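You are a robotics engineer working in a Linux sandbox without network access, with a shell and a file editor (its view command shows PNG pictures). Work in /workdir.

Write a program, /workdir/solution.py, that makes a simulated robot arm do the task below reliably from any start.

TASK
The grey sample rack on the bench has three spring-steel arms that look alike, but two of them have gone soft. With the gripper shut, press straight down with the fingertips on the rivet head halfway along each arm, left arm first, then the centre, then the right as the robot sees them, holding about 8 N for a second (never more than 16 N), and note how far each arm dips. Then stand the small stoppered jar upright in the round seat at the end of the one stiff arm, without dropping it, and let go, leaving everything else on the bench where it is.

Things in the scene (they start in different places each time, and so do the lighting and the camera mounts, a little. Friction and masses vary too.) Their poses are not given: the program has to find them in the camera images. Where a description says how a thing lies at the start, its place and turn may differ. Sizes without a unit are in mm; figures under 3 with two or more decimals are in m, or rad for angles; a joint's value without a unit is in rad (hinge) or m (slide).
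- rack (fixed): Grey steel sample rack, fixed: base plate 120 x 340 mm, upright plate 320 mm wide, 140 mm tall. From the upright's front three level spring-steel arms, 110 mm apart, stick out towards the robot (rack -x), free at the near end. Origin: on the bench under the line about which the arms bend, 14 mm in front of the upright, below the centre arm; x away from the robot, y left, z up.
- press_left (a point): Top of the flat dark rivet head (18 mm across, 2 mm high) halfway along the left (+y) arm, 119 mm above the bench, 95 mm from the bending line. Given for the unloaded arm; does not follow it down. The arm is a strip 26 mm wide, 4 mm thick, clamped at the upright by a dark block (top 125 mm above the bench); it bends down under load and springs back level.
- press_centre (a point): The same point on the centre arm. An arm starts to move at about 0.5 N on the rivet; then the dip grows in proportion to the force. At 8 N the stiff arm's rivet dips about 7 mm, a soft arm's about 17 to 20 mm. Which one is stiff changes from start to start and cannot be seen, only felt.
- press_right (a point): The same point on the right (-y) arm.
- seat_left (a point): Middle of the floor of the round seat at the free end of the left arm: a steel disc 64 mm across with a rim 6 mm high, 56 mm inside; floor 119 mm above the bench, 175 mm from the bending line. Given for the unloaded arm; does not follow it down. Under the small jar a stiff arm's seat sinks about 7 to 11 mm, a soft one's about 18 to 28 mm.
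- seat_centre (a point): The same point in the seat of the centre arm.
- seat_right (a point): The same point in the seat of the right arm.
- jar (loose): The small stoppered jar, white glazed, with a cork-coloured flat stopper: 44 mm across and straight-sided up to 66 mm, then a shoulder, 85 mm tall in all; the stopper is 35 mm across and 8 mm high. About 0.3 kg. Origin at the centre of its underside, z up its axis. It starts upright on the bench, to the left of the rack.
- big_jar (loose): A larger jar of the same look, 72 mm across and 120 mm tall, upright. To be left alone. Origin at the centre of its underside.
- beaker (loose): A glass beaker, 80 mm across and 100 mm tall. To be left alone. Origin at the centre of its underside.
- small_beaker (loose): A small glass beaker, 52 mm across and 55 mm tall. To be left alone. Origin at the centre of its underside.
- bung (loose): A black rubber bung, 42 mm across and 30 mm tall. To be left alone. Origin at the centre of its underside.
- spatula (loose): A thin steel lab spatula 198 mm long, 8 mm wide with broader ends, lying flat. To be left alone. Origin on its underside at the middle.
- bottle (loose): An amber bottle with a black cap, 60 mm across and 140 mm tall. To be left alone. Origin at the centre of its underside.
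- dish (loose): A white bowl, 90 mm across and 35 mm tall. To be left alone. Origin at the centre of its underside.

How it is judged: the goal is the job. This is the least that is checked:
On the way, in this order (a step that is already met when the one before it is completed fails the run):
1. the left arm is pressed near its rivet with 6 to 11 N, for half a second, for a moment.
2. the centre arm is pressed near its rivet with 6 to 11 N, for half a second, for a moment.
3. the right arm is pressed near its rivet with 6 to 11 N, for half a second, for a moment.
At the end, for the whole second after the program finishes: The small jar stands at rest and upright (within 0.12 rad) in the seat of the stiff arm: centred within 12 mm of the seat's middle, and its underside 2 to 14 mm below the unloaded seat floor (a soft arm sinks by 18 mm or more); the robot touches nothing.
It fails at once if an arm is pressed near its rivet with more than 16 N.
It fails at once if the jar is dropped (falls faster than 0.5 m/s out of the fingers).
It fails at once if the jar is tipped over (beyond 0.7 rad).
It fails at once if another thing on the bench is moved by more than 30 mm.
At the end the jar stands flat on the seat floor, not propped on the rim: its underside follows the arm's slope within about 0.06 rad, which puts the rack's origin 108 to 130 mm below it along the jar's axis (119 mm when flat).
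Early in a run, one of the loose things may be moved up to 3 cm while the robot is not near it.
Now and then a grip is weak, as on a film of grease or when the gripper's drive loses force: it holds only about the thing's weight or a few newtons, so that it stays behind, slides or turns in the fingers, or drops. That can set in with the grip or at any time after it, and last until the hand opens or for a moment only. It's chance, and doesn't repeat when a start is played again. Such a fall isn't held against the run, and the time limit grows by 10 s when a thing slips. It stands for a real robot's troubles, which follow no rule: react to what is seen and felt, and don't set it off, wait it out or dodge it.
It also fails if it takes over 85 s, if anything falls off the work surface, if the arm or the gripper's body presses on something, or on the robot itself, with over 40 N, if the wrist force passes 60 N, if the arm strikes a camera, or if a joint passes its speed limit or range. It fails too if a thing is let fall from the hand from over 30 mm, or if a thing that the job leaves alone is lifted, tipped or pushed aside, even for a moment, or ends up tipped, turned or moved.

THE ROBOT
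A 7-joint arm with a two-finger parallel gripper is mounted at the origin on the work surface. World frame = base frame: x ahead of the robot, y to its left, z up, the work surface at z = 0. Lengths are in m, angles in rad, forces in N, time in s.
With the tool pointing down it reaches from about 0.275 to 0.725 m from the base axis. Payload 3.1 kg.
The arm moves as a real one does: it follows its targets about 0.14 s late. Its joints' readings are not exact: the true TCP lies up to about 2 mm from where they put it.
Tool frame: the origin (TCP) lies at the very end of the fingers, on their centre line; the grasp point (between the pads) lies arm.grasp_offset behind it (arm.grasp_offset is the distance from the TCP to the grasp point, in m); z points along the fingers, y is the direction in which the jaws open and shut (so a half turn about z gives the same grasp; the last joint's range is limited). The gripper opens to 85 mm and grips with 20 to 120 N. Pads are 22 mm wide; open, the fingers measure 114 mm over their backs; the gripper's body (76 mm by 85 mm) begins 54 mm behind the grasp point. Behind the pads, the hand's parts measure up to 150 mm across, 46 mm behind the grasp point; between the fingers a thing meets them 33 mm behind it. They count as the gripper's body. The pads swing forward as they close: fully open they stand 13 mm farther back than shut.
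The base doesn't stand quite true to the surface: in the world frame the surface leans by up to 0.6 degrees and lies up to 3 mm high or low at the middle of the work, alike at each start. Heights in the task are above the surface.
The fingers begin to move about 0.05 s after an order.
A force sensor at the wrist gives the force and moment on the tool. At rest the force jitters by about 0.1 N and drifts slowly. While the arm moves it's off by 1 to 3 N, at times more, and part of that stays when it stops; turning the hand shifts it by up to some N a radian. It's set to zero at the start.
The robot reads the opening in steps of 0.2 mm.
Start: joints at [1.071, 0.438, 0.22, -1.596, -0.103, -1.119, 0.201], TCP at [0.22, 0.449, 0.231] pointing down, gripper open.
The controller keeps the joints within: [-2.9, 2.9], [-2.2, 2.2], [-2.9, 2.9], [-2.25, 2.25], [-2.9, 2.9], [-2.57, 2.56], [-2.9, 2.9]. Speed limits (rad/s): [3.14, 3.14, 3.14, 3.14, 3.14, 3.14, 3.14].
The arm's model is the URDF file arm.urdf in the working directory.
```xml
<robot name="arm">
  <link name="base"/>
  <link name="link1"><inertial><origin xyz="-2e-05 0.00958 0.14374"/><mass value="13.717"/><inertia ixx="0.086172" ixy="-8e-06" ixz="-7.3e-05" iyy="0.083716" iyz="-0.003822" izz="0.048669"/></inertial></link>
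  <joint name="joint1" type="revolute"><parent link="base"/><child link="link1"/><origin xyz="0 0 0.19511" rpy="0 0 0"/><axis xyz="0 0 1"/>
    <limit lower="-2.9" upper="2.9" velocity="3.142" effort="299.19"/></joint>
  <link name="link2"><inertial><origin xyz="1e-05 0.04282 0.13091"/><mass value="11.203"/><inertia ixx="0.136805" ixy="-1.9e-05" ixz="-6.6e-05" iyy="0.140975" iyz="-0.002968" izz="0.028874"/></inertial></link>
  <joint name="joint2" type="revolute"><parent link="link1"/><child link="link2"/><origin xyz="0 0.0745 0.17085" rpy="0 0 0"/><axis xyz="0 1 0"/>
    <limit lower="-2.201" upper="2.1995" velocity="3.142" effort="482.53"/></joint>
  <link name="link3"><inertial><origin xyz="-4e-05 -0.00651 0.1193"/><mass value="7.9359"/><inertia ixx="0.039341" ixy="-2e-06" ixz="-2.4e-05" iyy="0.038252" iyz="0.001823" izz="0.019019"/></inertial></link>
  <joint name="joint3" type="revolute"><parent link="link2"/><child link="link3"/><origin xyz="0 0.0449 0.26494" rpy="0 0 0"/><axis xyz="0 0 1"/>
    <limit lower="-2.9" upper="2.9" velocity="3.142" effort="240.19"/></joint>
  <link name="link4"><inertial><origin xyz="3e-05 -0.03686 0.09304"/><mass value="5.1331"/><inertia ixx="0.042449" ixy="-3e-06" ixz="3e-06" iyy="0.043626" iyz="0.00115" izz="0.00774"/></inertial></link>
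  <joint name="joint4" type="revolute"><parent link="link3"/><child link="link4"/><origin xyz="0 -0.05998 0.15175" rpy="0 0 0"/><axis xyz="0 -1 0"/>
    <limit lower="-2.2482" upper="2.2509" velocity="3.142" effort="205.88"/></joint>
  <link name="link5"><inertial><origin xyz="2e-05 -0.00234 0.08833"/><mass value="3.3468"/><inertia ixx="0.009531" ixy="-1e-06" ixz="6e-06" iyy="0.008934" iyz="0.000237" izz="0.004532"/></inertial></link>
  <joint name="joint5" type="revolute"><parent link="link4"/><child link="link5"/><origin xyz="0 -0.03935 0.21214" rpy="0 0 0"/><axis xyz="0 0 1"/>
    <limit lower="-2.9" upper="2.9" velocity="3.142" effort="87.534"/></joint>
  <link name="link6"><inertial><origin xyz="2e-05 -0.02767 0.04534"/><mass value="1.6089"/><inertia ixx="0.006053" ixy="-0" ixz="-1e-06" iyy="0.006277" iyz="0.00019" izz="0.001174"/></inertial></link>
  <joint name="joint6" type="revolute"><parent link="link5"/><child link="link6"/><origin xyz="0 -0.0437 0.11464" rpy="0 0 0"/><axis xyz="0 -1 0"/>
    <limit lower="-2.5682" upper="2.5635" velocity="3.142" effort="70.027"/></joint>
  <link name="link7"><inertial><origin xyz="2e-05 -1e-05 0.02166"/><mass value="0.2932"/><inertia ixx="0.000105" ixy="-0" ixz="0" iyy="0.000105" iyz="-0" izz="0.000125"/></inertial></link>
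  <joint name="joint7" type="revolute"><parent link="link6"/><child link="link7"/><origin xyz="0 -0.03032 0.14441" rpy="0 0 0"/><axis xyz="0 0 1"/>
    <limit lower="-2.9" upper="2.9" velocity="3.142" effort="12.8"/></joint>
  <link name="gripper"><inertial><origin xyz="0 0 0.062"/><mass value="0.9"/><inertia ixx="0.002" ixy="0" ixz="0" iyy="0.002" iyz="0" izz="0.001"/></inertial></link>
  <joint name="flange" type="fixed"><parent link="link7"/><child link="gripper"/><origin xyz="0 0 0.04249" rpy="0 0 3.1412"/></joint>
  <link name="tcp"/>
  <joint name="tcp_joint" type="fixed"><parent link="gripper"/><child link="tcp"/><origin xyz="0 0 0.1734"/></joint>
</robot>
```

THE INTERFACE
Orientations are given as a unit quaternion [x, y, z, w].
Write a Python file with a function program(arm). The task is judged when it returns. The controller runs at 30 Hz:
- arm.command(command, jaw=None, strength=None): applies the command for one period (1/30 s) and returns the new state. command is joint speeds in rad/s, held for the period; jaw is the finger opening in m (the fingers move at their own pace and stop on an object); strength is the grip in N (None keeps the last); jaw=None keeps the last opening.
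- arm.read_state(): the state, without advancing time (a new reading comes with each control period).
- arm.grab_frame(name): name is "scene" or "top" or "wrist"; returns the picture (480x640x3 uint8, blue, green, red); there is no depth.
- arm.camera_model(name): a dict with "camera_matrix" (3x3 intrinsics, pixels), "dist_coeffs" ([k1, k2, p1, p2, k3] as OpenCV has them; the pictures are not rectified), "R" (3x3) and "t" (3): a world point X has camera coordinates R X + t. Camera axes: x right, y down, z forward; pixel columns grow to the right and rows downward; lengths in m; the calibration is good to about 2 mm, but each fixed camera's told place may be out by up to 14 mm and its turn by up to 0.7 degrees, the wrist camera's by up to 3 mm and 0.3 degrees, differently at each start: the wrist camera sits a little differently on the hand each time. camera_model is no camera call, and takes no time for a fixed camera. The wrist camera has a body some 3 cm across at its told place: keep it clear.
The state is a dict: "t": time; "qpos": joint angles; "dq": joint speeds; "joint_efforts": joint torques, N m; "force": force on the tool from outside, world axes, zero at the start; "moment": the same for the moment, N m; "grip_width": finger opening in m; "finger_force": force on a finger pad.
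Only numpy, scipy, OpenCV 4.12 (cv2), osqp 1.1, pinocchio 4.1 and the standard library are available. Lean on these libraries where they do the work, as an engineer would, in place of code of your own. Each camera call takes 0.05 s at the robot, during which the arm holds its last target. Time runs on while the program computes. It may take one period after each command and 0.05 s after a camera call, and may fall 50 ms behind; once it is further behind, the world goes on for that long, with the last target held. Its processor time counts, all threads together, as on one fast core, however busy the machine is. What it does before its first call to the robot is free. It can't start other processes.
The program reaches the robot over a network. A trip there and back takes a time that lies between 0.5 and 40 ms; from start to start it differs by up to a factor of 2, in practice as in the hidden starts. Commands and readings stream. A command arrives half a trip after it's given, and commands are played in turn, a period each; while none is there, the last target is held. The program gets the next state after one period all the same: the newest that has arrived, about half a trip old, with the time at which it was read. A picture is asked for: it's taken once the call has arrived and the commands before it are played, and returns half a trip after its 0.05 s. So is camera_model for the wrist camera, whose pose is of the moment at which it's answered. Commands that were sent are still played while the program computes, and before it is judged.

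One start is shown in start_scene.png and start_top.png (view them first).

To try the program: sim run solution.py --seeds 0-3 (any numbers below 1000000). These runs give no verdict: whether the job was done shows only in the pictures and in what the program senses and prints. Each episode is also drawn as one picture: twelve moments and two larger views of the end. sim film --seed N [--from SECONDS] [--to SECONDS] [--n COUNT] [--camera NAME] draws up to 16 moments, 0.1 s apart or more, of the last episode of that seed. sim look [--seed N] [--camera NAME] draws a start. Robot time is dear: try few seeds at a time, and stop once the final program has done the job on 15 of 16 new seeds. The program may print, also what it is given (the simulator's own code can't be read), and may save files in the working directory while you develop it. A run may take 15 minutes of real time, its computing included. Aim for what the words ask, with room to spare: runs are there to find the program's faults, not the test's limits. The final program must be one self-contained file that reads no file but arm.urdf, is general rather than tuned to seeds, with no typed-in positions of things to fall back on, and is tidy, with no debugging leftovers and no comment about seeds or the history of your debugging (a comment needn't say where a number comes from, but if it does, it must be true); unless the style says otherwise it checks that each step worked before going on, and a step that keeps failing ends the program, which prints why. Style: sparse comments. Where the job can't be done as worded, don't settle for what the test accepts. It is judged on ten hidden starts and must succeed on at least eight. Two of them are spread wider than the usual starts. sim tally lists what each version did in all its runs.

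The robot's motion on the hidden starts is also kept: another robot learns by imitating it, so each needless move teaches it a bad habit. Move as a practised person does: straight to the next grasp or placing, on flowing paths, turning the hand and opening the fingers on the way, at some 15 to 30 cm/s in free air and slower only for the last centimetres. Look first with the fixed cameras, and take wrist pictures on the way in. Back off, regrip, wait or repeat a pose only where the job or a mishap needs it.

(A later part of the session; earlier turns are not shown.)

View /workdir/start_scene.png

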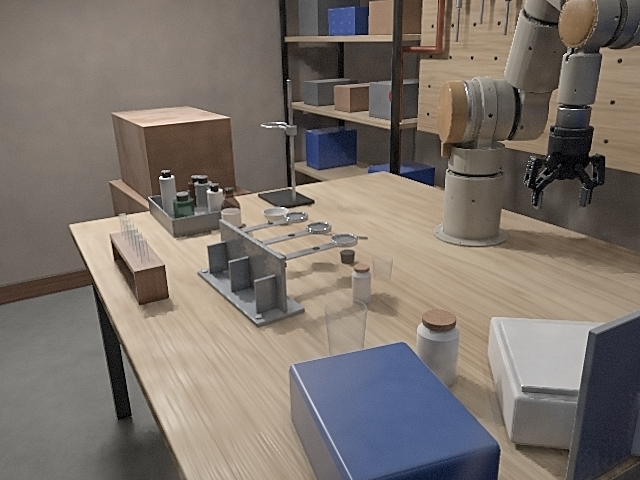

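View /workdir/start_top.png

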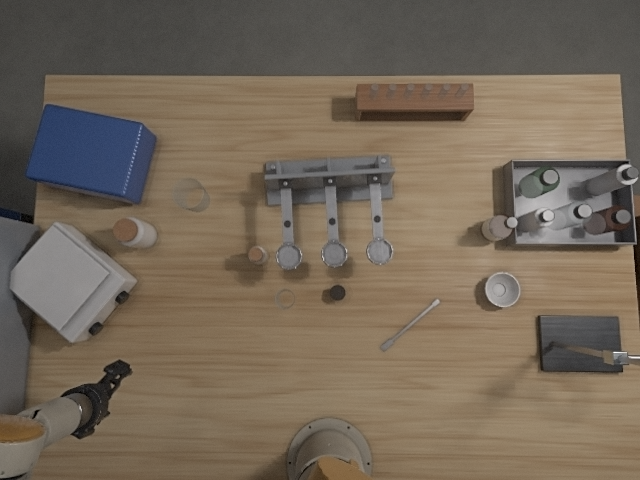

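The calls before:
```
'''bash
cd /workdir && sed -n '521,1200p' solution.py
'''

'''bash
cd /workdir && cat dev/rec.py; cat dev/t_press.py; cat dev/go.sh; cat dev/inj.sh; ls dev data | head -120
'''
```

```text
        while not done():
            if self.path.now >= end:
                return False
            self.tick()
            if watch:
                watch()
        return True

    def finish(self, early=0.0, watch=None):
        """Follow the path until `early` seconds before its end."""
        self.run_until(lambda: False, self.path.end - self.path.now - early, watch)

    def look(self, name):
        return View(self.arm.grab_frame(name), self.arm.camera_model(name))

    def glance(self):
        """A wrist picture, and the tool's frame at the moment it was taken."""
        before = self.arm.read_state()
        image = self.arm.grab_frame("wrist")
        after = self.state = self.arm.read_state()
        share = np.clip(1 - PICTURE_TIME / max(after["t"] - before["t"], 1e-3), 0, 1)
        tool = self.forward((1 - share) * np.array(before["qpos"]) + share * np.array(after["qpos"]))
        camera = self.mount * tool.inverse()
        return View(image, {**self.wrist_model, "R": camera.rotation, "t": camera.translation}), tool


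class Press:
    """Lowers the shut fingertips onto an arm until it pushes back with the press force, without overshoot.

    Beyond a dip of `free_dip` the arm may come down on the jar, a hard stop, so there the hand only creeps.
    """

    STIFFEST, SOFTEST, CREEP = 1150.0, 450.0, 0.0008

    def __init__(self, robot, height, free_dip):
        self.robot, self.height, self.free_dip = robot, height, free_dip
        self.stiffness, self.load, self.speed = self.STIFFEST, 0.0, 0.0
        self.unloaded, self.samples = [robot.force[2]], []
        self.orders = deque(maxlen=round(LAG / DT) + 1)

    @property
    def dip(self):
        return self.height - self.robot.tool.translation[2]

    @property
    def reached(self):
        if self.dip < self.free_dip:
            return abs(self.load - PRESS_FORCE) < 0.5
        on_jar = self.load > BREAKAWAY + self.stiffness * self.dip + 0.4
        return PRESS_FORCE - (1.4 if on_jar else 0.5) < self.load < PRESS_FORCE + 2.5

    def feel(self):
        """The pads' sensor is free of drift; the wrist's guards against a load that misses the pads."""
        pads, wrist = 2 * self.robot.state["finger_force"], self.robot.force[2]
        if pads < 0.2 and self.dip < 0:
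            self.unloaded.append(wrist)
        self.load = max(pads, wrist - np.mean(self.unloaded[-20:]) - 2.0) if self.dip > -0.014 else 0.0
        if self.load < 1.0:
            self.samples.clear()
        elif self.dip < self.free_dip:
            self.samples.append((self.robot.tool.translation[2], self.load))
            if self.samples[0][0] - self.samples[-1][0] > 0.002:
                slope, offset = np.polyfit(*np.transpose(self.samples), 1)
                self.stiffness, self.height = -slope, (BREAKAWAY - offset) / slope

    def step(self):
        path = self.robot.path
        self.orders.append(path.goal[2])
        # The load felt now answers the height that was ordered a lag ago.
        felt = self.orders[0] if self.samples else min(self.orders[0], self.height + 0.005)
        wanted = felt - (PRESS_FORCE - self.load) / np.clip(1.2 * self.stiffness, self.SOFTEST, self.STIFFEST)
        to_go = path.goal[2] - wanted
        self.speed = min(to_go / 0.09, np.sqrt(0.8 * abs(to_go)), self.speed + 0.8 * DT, 0.15,
                         self.CREEP + max(self.free_dip - self.dip, 0) / 0.5)
        if self.dip > self.free_dip and self.reached:
            self.speed = 0.0
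        path.goal = shifted(path.goal, -self.speed * DT * UP)
        self.robot.tick()
        self.feel()


# ---------------------------------------------------------------- grasping

def grasp_pose(base, yaw, tilt, palm_distance):
    """Tool pose with the pads on the jar's straight side, the lower the more the hand is tilted."""
    height = np.interp(abs(tilt), (SIDE_TILT, 0.8, 0.95), (0.060, 0.046, 0.032))
    reach = (JAR_HEIGHT - height) * np.cos(tilt) + STOPPER_RADIUS * abs(np.sin(tilt))
    return backed_off(np.r_[base + height * UP, 0.0, tilt, yaw], min(reach + 0.009 - palm_distance, -0.013))


def way_in(grasp):
    """The poses at travel height, at the start of the straight run in, and at the grasp."""
    if abs(grasp[4]) > SIDE_TILT:
        stand_off = shifted(grasp, rot_z(grasp[5]) @ (0.105 * np.sign(grasp[4]), 0.0, 0.010))
    else:
        stand_off = backed_off(grasp, 0.085)
    return at_height(stand_off, max(TRAVEL_HEIGHT, stand_off[2])), stand_off, grasp


def grasp_clearance(grasp, base, obstacles, enough=-1.0):
    """Least gap of hand and jar on the way in and out; stops early once it is known to be below `enough`."""
    obstacles = near(obstacles, base, 0.15 + 0.3 * abs(np.sin(grasp[4])))
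    gap = hand_clearance([grasp], obstacles)
    if gap < enough:
        return gap
    above, stand_off, _ = way_in(grasp)
    poses = np.r_[np.linspace(grasp, stand_off, 7)[1:], np.linspace(stand_off, above, 4)[1:]]
    bases = base + poses[:, :3] - grasp[:3]
    return min(gap, hand_clearance(poses, obstacles), jar_clearance(bases, obstacles[obstacles[:, 2] > base[2] + 0.03]))


# ----------------------------------------------------------------- the job

class Job:
    def __init__(self, arm):
        self.robot = Robot(arm)
        self.path = self.robot.path
        self.palm_distance = arm.grasp_offset + 0.033
        self.rack = self.top_rack = self.scene_rack = None
        self.things = self.scores = self.clutter = self.obstacles = None
        self.rivet_height, self.sighted = ARM_Z, {}
        self.stiff = self.sag = self.seat_stiffness = None
        self.jar = self.grasp = self.width = self.stopper_in_hand = self.axis_in_hand = None

    def run(self):
        self.survey()
        self.approach_rack()
        springs = [self.press(0, lambda: self.sight_rivet(1)), self.press(1, lambda: self.sight_rivet(2)),
                   self.press(2, self.plan_pick)]
        *_, runner_up, self.stiff = np.argsort(springs)
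        if springs[self.stiff] < 1.4 * springs[runner_up]:
            raise Failure("no arm is clearly stiffer than the others")
        print(f"The {ARM_NAMES[self.stiff]} arm is the stiff one.")
        lever = SEAT_X / RIVET_X
        self.seat_stiffness = springs[self.stiff] / lever ** 2
        self.sag = np.clip((JAR_WEIGHT - BREAKAWAY / lever) / self.seat_stiffness, 0.007, 0.011)

        self.travel_to_jar()
        for _ in range(ATTEMPTS):
            try:
                self.pick()
                self.carry()
                self.set_down()
                break
            except Mishap as mishap:
                print(f"At {self.robot.state['t']:.1f} s {mishap}.")
                if self.recover():
                    break
        else:
            raise Failure(f"the jar is not in its seat after {ATTEMPTS} tries")
        print("The jar stands in its seat.")

    # -- finding things

    def survey(self):
        view = self.robot.look("top")
        self.rack = self.top_rack = find_rack(view)
        if self.rack is None:
            raise Failure("the rack is not seen in the top picture")
        (self.things, self.scores), self.clutter = find_things(view, self.rack), find_clutter(view, self.rack)
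        doubtful = self.scores["jar"] < 0.35
        if doubtful or len(self.arm_over_jar(0, 0.045)):
            view = self.robot.look("scene")
            self.scene_rack = match_arms(view, self.rack.to_world(ARMS_MIDDLE), (0.30, 0.46), [self.rack.yaw])[1]
            if doubtful:
                self.look_under_arms(view)
        if "jar" not in self.things:
            raise Failure("the small jar is not seen")

    def look_under_arms(self, view):
        base = find_jar_under_arms(view, self.scene_rack, self.top_rack, self.things.get("big_jar"))
        if base is not None:
            self.things["jar"] = base

    def arm_over_jar(self, index, margin):
        """The points of an arm, in the rack's frame, that are over the stopper or within `margin` of it."""
        return near(ARM_OUTLINE + (0.0, ARM_Y[index], 0.0), self.top_rack.to_local(self.things["jar"]), STOPPER_RADIUS + margin)

    def from_top(self, points):
        """Take the top camera's error out of points it has seen, by way of the rack."""
        return self.rack.to_world(self.top_rack.to_local(points)) + (self.rivet_height - self.rack.rivet(0)[2]) * UP

    def plan_pick(self):
        things, scores = find_things(self.robot.look("top"), self.top_rack, self.things)
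        if self.scene_rack and scores["jar"] < 0.35 and len(self.arm_over_jar(0, 0.045)):
            self.look_under_arms(self.robot.look("scene"))
        for name, base in things.items():
            if scores[name] > 0.7 * self.scores[name] and np.linalg.norm(base - self.things[name]) < 0.042:
                self.things[name] = base
        others = [outline(name, base) for name, base in self.things.items() if name != "jar"]
        self.obstacles = self.from_top(np.vstack([self.top_rack.outline(), self.clutter, *others]))
        self.jar = self.from_top(self.things["jar"])
        self.choose_grasp()

    # -- pressing

    def over_rivet(self, index, z):
        return np.r_[self.rack.rivet(index)[:2], z, 0.0, 0.0, self.rack.yaw]

    def approach_rack(self):
        self.robot.jaw = 0.0
        self.path.add(self.over_rivet(0, ARM_Z + 0.06))
        self.robot.finish(early=0.25)
        for _ in range(ATTEMPTS):
            view, _ = self.robot.glance()
            rivets = find_rivets(view, self.rack, 0.04)
            if rivets:
                self.rack = fit_rack(view, self.rack, rivets)
                self.rivet_height = self.rack.rivet(0)[2]
                self.path.add(self.over_rivet(0, self.path.goal[2]))
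            if len(rivets) > 1:
                break
            self.robot.finish(early=-0.05)
        else:
            raise Failure("the rivets are not seen in the wrist picture")
        if self.scene_rack and len(self.arm_over_jar(0, 0.045)):
            self.look_under_arms(self.robot.look("scene"))

    def sight_rivet(self, index):
        """Still pictures of the centre and right rivets give the rack's turn better than the one taken on the move."""
        view, _ = self.robot.glance()
        rivets = find_rivets(view, self.rack, 0.012)
        if index in rivets:
            self.sighted[index] = rivets[index]
        if len(self.sighted) == 2:
            yaw = fit_rack(view, self.rack, self.sighted).yaw
            pivot = np.array([RIVET_X, ARM_Y[0] / 2, 0.0])
            self.rack = Rack(self.rack.to_world(pivot) - rot_z(yaw) @ pivot, yaw)

    def free_dip(self, index):
        """How far a rivet can dip before its arm may come down on the jar."""
        over_jar = self.arm_over_jar(index, 0.010)
        if len(over_jar) == 0:
            return np.inf
        # The tilting arm meets the fingertips at the rivet's inner edge.
        return (ARM_UNDERSIDE - JAR_HEIGHT) * (RIVET_X + RIVET_RADIUS) / (over_jar[:, 0].min() - 0.005) - 0.0008

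    def press(self, index, meanwhile):
        """Hold the press force on a rivet, calling `meanwhile` once the hand is still. Returns the arm's stiffness."""
        robot = self.robot
        if index > 0:
            self.rise(self.rivet_height + 0.022)
            self.path.add(self.over_rivet(index, self.path.goal[2]))
            robot.finish(early=0.25)
        if robot.state["grip_width"] > 0.003:
            raise Failure("the gripper does not shut")

        press = Press(robot, self.rivet_height, self.free_dip(index))
        deadline, held_since = robot.state["t"] + 20.0, None
        while held_since is None or robot.state["t"] < held_since + PRESS_TIME:
            press.step()
            if press.dip > 0.032 or robot.state["t"] > deadline:
                self.rise(TRAVEL_HEIGHT)
                robot.finish()
                raise Failure(f"the {ARM_NAMES[index]} arm does not answer the press like a spring")
            if not -1.7 < press.load - PRESS_FORCE < 2.7:
                held_since = None
            elif held_since is None:
                held_since = robot.state["t"] if press.reached else None
            elif meanwhile and robot.state["t"] > held_since + 0.4:
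                meanwhile()
                meanwhile = None

        self.rivet_height = press.height
        print(f"The {ARM_NAMES[index]} arm dips {press.dip * 1000:.1f} mm at {press.load:.1f} N.")
        return press.stiffness

    def rise(self, z):
        """Start upward, and return when the fingertips are about to clear the arms."""
        self.path.add(at_height(self.path.goal, max(z, self.path.goal[2])), speed=0.2)
        self.robot.run_until(lambda: self.path.at(self.path.now + 0.1)[2] > self.rivet_height + 0.008, 1.5)

    # -- picking

    def choose_grasp(self):
        """The grasp that leaves room all round with the least turn and tilt of the hand."""
        *_, tilt_now, yaw_now = self.path.goal
        options = [(0.004 * abs(yaw - yaw_now) + 0.002 * abs(tilt - tilt_now) + 0.012 * abs(tilt), yaw, tilt)
                   for yaw in self.rack.yaw + np.radians(np.arange(-135, 121, 15))
                   for tilt in np.radians([0, 15, -15, 23, 30, -30, -45, -55, -60, -65, -72])]
        roomy, best_score, best = 0.016, -1.0, None
        for cost, yaw, tilt in sorted(options):
            if roomy - cost <= best_score:
                break
            grasp = grasp_pose(self.jar, yaw, tilt, self.palm_distance)
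            gap = min(roomy, grasp_clearance(grasp, self.jar, self.obstacles, enough=max(best_score + cost, -0.003)))
            score = gap - cost - 2 * max(0, 0.008 - gap)
            if gap > -0.003 and score > best_score and self.robot.can_reach(way_in(grasp), self.obstacles):
                best_score, best = score, grasp
        if best is None:
            raise Failure("there is no room for the hand around the jar")
        self.grasp = best

    def travel_to_jar(self):
        robot, path = self.robot, self.path
        above, stand_off, _ = way_in(self.grasp)
        self.rise(above[2])
        path.add(at_height(above, path.goal[2]))
        if self.grasp[4] == 0:
            obstacles = near(self.obstacles, self.jar, 0.3)
            path.blend(stand_off, lambda poses: hand_clearance(poses, obstacles) > 0.025, 0.3, 0.07, path.end - 0.9)
        else:
            path.then(stand_off, 0.3)
        robot.run_until(lambda: robot.tool.translation[2] > self.rivet_height + 0.008, 1.0)
        robot.jaw = OPENING
        robot.run_until(lambda: np.linalg.norm((path.at(path.now) - stand_off)[:2]) < 0.025, path.end - path.now)
        if self.grasp[4] != 0:
            robot.finish(early=0.15)

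    def see_jar(self, base, reach):
        """The place under the jar's stopper, if the wrist camera sees it standing within `reach` of `base`."""
        view, _ = self.robot.glance()
        top = fit_stopper(view, base + JAR_HEIGHT * UP, UP, reach)
        if top is None or abs(top[2] - base[2] - JAR_HEIGHT) > 0.014:
            return None
        on_level = view.on_level(view.project(top), base[2] + JAR_HEIGHT)[0]
        return np.r_[(top + on_level)[:2] / 2, base[2]]

    def pick(self):
        robot, path = self.robot, self.path
        for _ in range(ATTEMPTS):
            seen = self.see_jar(self.jar, 0.045)
            if seen is None:
                robot.finish(early=-LAG)
                continue
            shift = seen - self.jar
            self.jar, self.grasp = self.jar + shift, shifted(self.grasp, shift)
            if np.linalg.norm(shift) < 0.006 or grasp_clearance(self.grasp, self.jar, self.obstacles) > 0.005:
                break
            self.choose_grasp()
            self.travel_to_jar()
        else:
            raise Mishap("the jar is not seen from the wrist")

        path.add(at_height(self.grasp, path.goal[2]) if self.grasp[4] == 0 else shifted(path.goal, shift))
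        roomy = np.linalg.norm((path.goal - self.grasp)[:3]) > 0.07
        path.then(self.grasp, 0.35 if roomy else 0.15, speed=0.18)
        unloaded = robot.force

        def feel():
            if np.linalg.norm(robot.force - unloaded) > 12 or robot.state["finger_force"] > 3:
                raise Mishap("the hand touched something on its way to the jar")

        robot.finish(early=-0.03, watch=feel)
        robot.jaw = 0.0
        robot.run_until(lambda: robot.state["finger_force"] > 0.7 * GRIP_FORCE, 0.6)
        robot.tick()
        self.width = robot.state["grip_width"]
        self.stopper_in_hand = robot.tool.actInv(self.jar + JAR_HEIGHT * UP)
        self.axis_in_hand = robot.tool.rotation.T @ UP
        if abs(self.width - 2 * JAR_RADIUS) > 0.004:
            raise Mishap("the jar is not between the pads")
        self.check_grip()

    # -- carrying and placing

    def grip_changed(self):
        return abs(self.robot.state["grip_width"] - self.width) > 0.002

    def check_grip(self):
        if self.grip_changed():
            raise Mishap("the jar slid in the fingers")
        if self.robot.state["finger_force"] < 0.3 * GRIP_FORCE:
            raise Mishap("the grip went weak")

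    def holding(self):
        return self.robot.jaw == 0 and self.robot.state["grip_width"] > 0.025

    def jar_base(self, tool):
        return tool.act(self.stopper_in_hand - JAR_HEIGHT * self.axis_in_hand)

    def with_jar_at(self, base, pose):
        """`pose`, moved so that the underside of the held jar is at `base`."""
        return shifted(pose, base - self.jar_base(frame(pose)))

    def see_jar_in_hand(self):
        """Update where the jar sits in the hand. Returns the picture."""
        view, tool = self.robot.glance()
        if not self.holding():
            raise Mishap("the jar has left the hand")
        axis = tool.rotation @ self.axis_in_hand
        guesses = (tool.act(self.stopper_in_hand) - slide * axis for slide in (0.0, 0.02, 0.04))
        for top in (fit_stopper(view, guess, axis, 0.015) for guess in guesses):
            if top is not None:
                self.stopper_in_hand = tool.actInv(top)
                break
        self.width = self.robot.state["grip_width"]
        return view

    def seat_slope(self):
        return pin.exp3(rot_z(self.rack.yaw)[:, 1] * self.sag / SEAT_X)

    def over_seat(self, pose, height=CARRY_HEIGHT - ARM_Z):
        return self.with_jar_at(self.rack.seat(self.stiff) + height * UP, pose)

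    def placing_pose(self):
        """Over the seat, the jar square to the loaded arm, with the least turn that keeps a rivet in view."""
        for turn in sorted(np.radians(np.arange(-120, 121, 15)), key=abs):
            rotation = self.seat_slope() @ rot_z(turn) @ frame(self.grasp).rotation
            pose = self.over_seat(pose_of(self.grasp[:3], rotation))
            poses = [*way_in(self.grasp)[1::-1], pose, self.over_seat(pose, -self.sag)]
            if abs(pose[5] - self.rack.yaw) < 1.9 and self.robot.can_reach(poses, self.obstacles):
                return pose
        raise Failure("the seat is out of reach")

    def carry(self):
        robot, path = self.robot, self.path
        goal = self.placing_pose()
        if self.grasp[4] != 0:
            path.add(shifted(path.goal, 0.005 * UP))
            path.then(way_in(self.grasp)[1], 0.22, speed=0.15)
        path.then(at_height(path.goal, max(goal[2], path.goal[2] + 0.01)), 0.3, speed=0.19)
        robot.run_until(lambda: np.linalg.norm(robot.tool.translation - self.grasp[:3]) > 0.018, 1.0, self.check_grip)
        obstacles = near(self.obstacles, self.jar, 0.25)

        def is_clear(poses):
            bases = [self.jar_base(frame(pose)) for pose in poses]
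            return jar_clearance(bases, obstacles) > 0.025 and hand_clearance(poses, obstacles) > 0.02

        def under_way():
            return np.linalg.norm((path.at(path.now) - self.grasp)[:2]) > 0.02

        path.blend(at_height(goal, path.goal[2]), is_clear, 0.3, speed=0.25)
        robot.run_until(under_way, path.end - path.now - 0.3, self.check_grip)
        while robot.run_until(self.grip_changed, path.end - path.now - 0.25):
            path.brake()
            robot.finish(early=-0.05)
            self.see_jar_in_hand()
            print(f"At {robot.state['t']:.1f} s the jar slid in the fingers; carrying on with it.")
            goal = self.over_seat(goal)
            path.add(at_height(path.goal, goal[2]), speed=0.1)
            path.then(goal, 0.15)

    def lower_into_seat(self):
        """Lower the jar until the springy seat carries its weight."""
        robot, path = self.robot, self.path
        goal = self.over_seat(path.goal, -self.sag)
        path.add(at_height(goal, path.goal[2]))
        high_enough = path.goal[2] - goal[2] > self.sag + 0.028
        path.then(shifted(goal, 0.016 * UP), 0.35 if high_enough else 0.0, speed=0.1)
        path.then(shifted(goal, 0.002 * UP), 0.3, speed=0.04)

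        carried, recent = deque([robot.force[2]], maxlen=20), deque(maxlen=4)

        def weigh():
            z, force = robot.tool.translation[2], robot.force[2]
            recent.append((z, force))
            if z > goal[2] + self.sag + 0.004 and force < np.mean(carried) + 2.5:
                carried.append(force)

        def blocked():
            return not self.holding() or bool(recent) and np.mean(recent, axis=0)[1] > np.mean(carried) + JAR_WEIGHT + 3

        if robot.run_until(blocked, path.end - path.now, weigh):
            path.brake()
            robot.finish(early=-LAG, watch=weigh)
        if self.holding():
            z, force = np.mean(recent, axis=0)
            lacking = JAR_WEIGHT - (force - np.mean(carried))
            path.add(at_height(path.goal, max(z - lacking / self.seat_stiffness, goal[2] - 0.004)), speed=0.04)
            robot.finish(early=-0.03)

    def set_down(self):
        robot, path = self.robot, self.path
        view = self.see_jar_in_hand()
        rivets = find_rivets(view, self.rack, 0.012)
        if rivets:
            # Seat and jar now come from one picture, so the camera's mounting error cancels.
            self.rack = fit_rack(view, self.rack, rivets)
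        else:
            self.stopper_in_hand[1] = 0.0
        for _ in range(ATTEMPTS):
            self.lower_into_seat()
            self.see_jar_in_hand()
            over = self.over_seat(path.goal, 0.02)
            if np.linalg.norm((over - path.goal)[:2]) < 0.0045:
                break
            print(f"At {robot.state['t']:.1f} s the jar is off the middle of the seat; setting it right.")
            path.add(at_height(path.goal, over[2]), speed=0.06)
            robot.finish(early=0.1)

        self.jar = self.jar_base(robot.tool) + JAR_HEIGHT * (robot.tool.rotation @ self.axis_in_hand - UP)
        self.let_go()
        path.add(backed_off(path.goal, 0.07), speed=0.18)
        robot.finish(early=-0.1)
        seen = self.see_jar(self.jar, 0.03)
        if seen is None or not self.seated(seen):
            raise Mishap("the jar did not stay where it was put")

    def let_go(self):
        self.robot.jaw = OPENING
        if not self.robot.run_until(lambda: self.robot.state["grip_width"] > OPENING - 0.008, 1.0):
            raise Failure("the gripper does not open")

    def seated(self, seen):
        """Whether the jar's stopper, over the place `seen`, is where it is when the jar stands flat in the seat."""
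        expected = self.rack.seat(self.stiff) - self.sag * UP + JAR_HEIGHT * self.seat_slope()[:, 2]
        error = seen + JAR_HEIGHT * UP - expected
        return np.linalg.norm(error[:2]) < 0.007 and abs(error[2]) < 0.02

    # -- mishaps

    def recover(self):
        """Get ready to pick the jar up again. Returns True if it has landed in its seat instead."""
        robot, path = self.robot, self.path
        path.brake()
        robot.finish(early=-0.1)
        gripped = robot.jaw == 0
        if self.holding():
            self.put_back()
        self.let_go()
        above, stand_off, _ = way_in(self.grasp)
        at_start = np.linalg.norm((path.goal - self.grasp)[:2]) < 0.03 + np.linalg.norm((stand_off - self.grasp)[:2])
        if at_start and gripped and self.grasp[4] == 0:
            seen = self.see_jar_at_rest(self.jar, 0.03)
            if seen is not None and np.linalg.norm((seen - self.jar)[:2]) < 0.008:
                return False
        if at_start and path.goal[2] < stand_off[2]:
            path.add(stand_off, speed=0.15)
        elif not at_start and robot.tool.translation[2] < self.rivet_height + JAR_HEIGHT:
            path.add(backed_off(path.goal, 0.06), speed=0.15)
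        robot.finish(early=-0.1)

        self.jar = self.search_for_jar()
        if self.seated(self.jar):
            return True
        self.choose_grasp()
        self.travel_to_jar()
        return False

    def put_back(self):
        """Lower a slipping jar to where it stood."""
        try:
            self.see_jar_in_hand()
        except Mishap:
            return
        goal = self.with_jar_at(self.jar + 0.002 * UP, self.path.goal)
        if goal[2] < self.path.goal[2] - 0.003:
            self.path.add(goal, speed=0.12)
            unloaded = self.robot.force[2]
            if self.robot.run_until(lambda: self.robot.force[2] > unloaded + 12, self.path.end - self.path.now + LAG):
                self.path.brake()
                self.robot.finish()

    def see_jar_at_rest(self, base, reach):
        last = None
        for _ in range(ATTEMPTS):
            seen = self.see_jar(base, reach)
            if seen is not None and last is not None and np.linalg.norm((seen - last)[:2]) < 0.002:
                return seen
            last = seen
            self.robot.finish(early=-0.15)
        return None

    def search_for_jar(self):
        """Look for the jar from where the hand is, or else with the fixed cameras."""
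        hand, bench = self.robot.tool.translation, self.from_top(self.top_rack.origin)[2]
        places = [(self.rack.seat(index) - self.sag * UP, 0.02) for index in range(3)]
        places += [(self.jar, 0.045), (np.r_[hand[:2], bench], 0.09)]
        for place, reach in places:
            if np.linalg.norm((place - hand)[:2]) < (0.05 if reach < 0.03 else 0.16):
                seen = self.see_jar_at_rest(place, reach)
                if seen is not None:
                    return seen
        raise Failure("the jar is lost")


def program(arm):
    try:
        Job(arm).run()
    except Failure as failure:
        print(f"Stopped: {failure}.")
```

```text

import pickle as _pk, time as _tm
_program = program
class _Rec:
    def __init__(s, arm): s.a=arm; s.log=[]; s.pics=[]; s.grasp_offset=arm.grasp_offset; s.models={}
    def command(s,c,jaw=None,strength=None):
        st=s.a.command(c,jaw=jaw,strength=strength); s.log.append((st,np.array(c),jaw)); return st
    def read_state(s): return s.a.read_state()
    def camera_model(s,n): s.models[n]=s.a.camera_model(n); return s.models[n]
    def grab_frame(s,n):
        b=s.a.read_state(); im=s.a.grab_frame(n); s.pics.append((n,im,b,s.a.read_state(),len(s.log))); return im
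def _trace(name):
    f=getattr(Job,name)
    def g(self,*a,**k):
        t=self.robot.state['t']; out=f(self,*a,**k)
        if name=='see_jar': print('  [%.1f] see_jar'%t, out is not None and ((out-a[0])*1e3).round(1), 'in rack', out is not None and (self.rack.to_local(out)*1e3).round(1))
        if name=='see_jar_in_hand': print('  [%.1f] in hand'%t,(self.stopper_in_hand*1e3).round(1),'Fz %.1f'%self.robot.force[2])
        if name=='choose_grasp': print('  [%.1f] grasp yaw %.0f tilt %.0f gap %.0f'%(t,np.degrees(self.grasp[5]-self.rack.yaw),np.degrees(self.grasp[4]),1e3*grasp_clearance(self.grasp,self.jar,self.obstacles)))
        if name=='sight_rivet' and a[0]==2: print('  sighted',list(self.sighted),'yaw %.2f'%np.degrees(self.rack.yaw))
        if name=='approach_rack': print('  first yaw %.2f top %.2f'%(np.degrees(self.rack.yaw),np.degrees(self.top_rack.yaw)))
        if name=='set_down': print('  last yaw %.2f'%np.degrees(self.rack.yaw))
        if name=='seated': print('  [%.1f] seat error'%t,((a[0]+JAR_HEIGHT*UP-(self.rack.seat(self.stiff)-self.sag*UP+JAR_HEIGHT*self.seat_slope()[:,2]))*1e3).round(1),'sag %.1f'%(self.sag*1e3))
        return out
    setattr(Job,name,g)
for _n in ('see_jar','see_jar_in_hand','choose_grasp','seated','sight_rivet','approach_rack','set_down'): _trace(_n)
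def program(arm):
    r=_Rec(arm)
    try: _program(r)
    finally:
        t=np.array([l[0]['t'] for l in r.log]); f=np.array([2*l[0]['finger_force']*(l[0]['grip_width']<0.003) for l in r.log])
        if len(t):
            e=np.flatnonzero(np.diff(np.r_[0,f>6,0])).reshape(-1,2)
            print('  presses (pads):',['%.1fs med %.1f max %.1f'%(t[b-1]-t[a],np.median(f[a:b]),f[a:b].max()) for a,b in e])
        name=f'data/run_{_tm.time_ns()}.pkl'; print('  '+name)
        _pk.dump(dict(log=r.log,pics=r.pics,models=r.models),open(name,'wb'))
import sys; sys.path[:0]=['.','dev']
from solution import *; from show import load,fk
np.set_printoptions(precision=1,suppress=True)
d=load(sys.argv[1]); L=d['log']; C=START_TARGETS+np.cumsum([l[1] for l in L],0)/30
v=View(d['pics'][0][1],d['models']['top']); r=find_rack(v); th,_=find_things(v,r); sr=None
for n,im,b,a,k in d['pics']:
    if n=='scene':
        w=View(im,d['models']['scene']); sr=sr or match_arms(w,r.to_world(ARMS_MIDDLE),(0.3,0.46),[r.yaw])[1]; p=find_jar_under_arms(w,sr,r,th.get('big_jar')); print(a['t'],SCORES['scene'],p is not None and r.to_local(p)*1e3)
for l,c in zip(L,C):
    if float(sys.argv[2])<l[0]['t']<float(sys.argv[3]): print('%.2f z %.1f cmd %.1f pads %.1f'%(l[0]['t'],1e3*fk(l[0]['qpos']).translation[2],1e3*fk(c).translation[2],2*l[0]['finger_force']),l[0]['force'])
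cd /workdir; cat solution.py dev/rec.py > dev/traced.py; sim run dev/traced.py --seeds $1
cd /workdir; (cat solution.py dev/rec.py dev/inject.py; echo "_AT,_FOR,_JAW=$2,$3,${4:-0.046}") > dev/injected.py; sim run dev/injected.py --seeds $1
data:
probe_1799221542243447106.pkl
probe_1799221542288794218.pkl
run_1799221955767361941.pkl
run_1799223068274862588.pkl
run_1799223069718843930.pkl
run_1799223179015500745.pkl
run_1799223179025777653.pkl
run_1799223182146526395.pkl
run_1799223183633333278.pkl
run_1799223216707504305.pkl
run_1799223218308252390.pkl
run_1799223309169791449.pkl
run_1799223330367412281.pkl
run_1799223360406224506.pkl
run_1799223363166923781.pkl
run_1799223364613428855.pkl
run_1799223367081405561.pkl
run_1799223506389726772.pkl
run_1799223520894717786.pkl
run_1799223521867442192.pkl
run_1799223522187150591.pkl
run_1799223614350538201.pkl
run_1799223616004771174.pkl
run_1799223618461167641.pkl
run_1799223619066644434.pkl
run_1799223658935368921.pkl
run_1799223669187134313.pkl
run_1799223669253392631.pkl
run_1799223672460114284.pkl
run_1799223677304022159.pkl
run_1799223687846129109.pkl
run_1799223689348381054.pkl
run_1799223692120196216.pkl
seed_101.pkl
seed_58.pkl
seed_63.pkl
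seed_84.pkl
seed_92.pkl
seed_98.pkl

dev:
e10.py
e11.py
e12.py
e2.py
e3.py
e4.py
e5.py
e6.py
e7.py
e8.py
e9.py
ed.py
edit1.py
feat.py
go.sh
grab.py
inj.sh
inject.py
injected.py
kin.py
out_23.txt
out_29.txt
out_58.txt
out_59.txt
out_63.txt
out_7.txt
out_84.txt
out_92.txt
out_98.txt
p1.py
probe.py
proto.py
rec.py
show.py
t_circ.py
t_fit.py
t_press.py
t_red.py
t_riv.py
t_run.py
t_scene.py
t_side.py
t_sight.py
t_time.py
t_top.py
tail.py
top_all.txt
traced.py
vis.py
```

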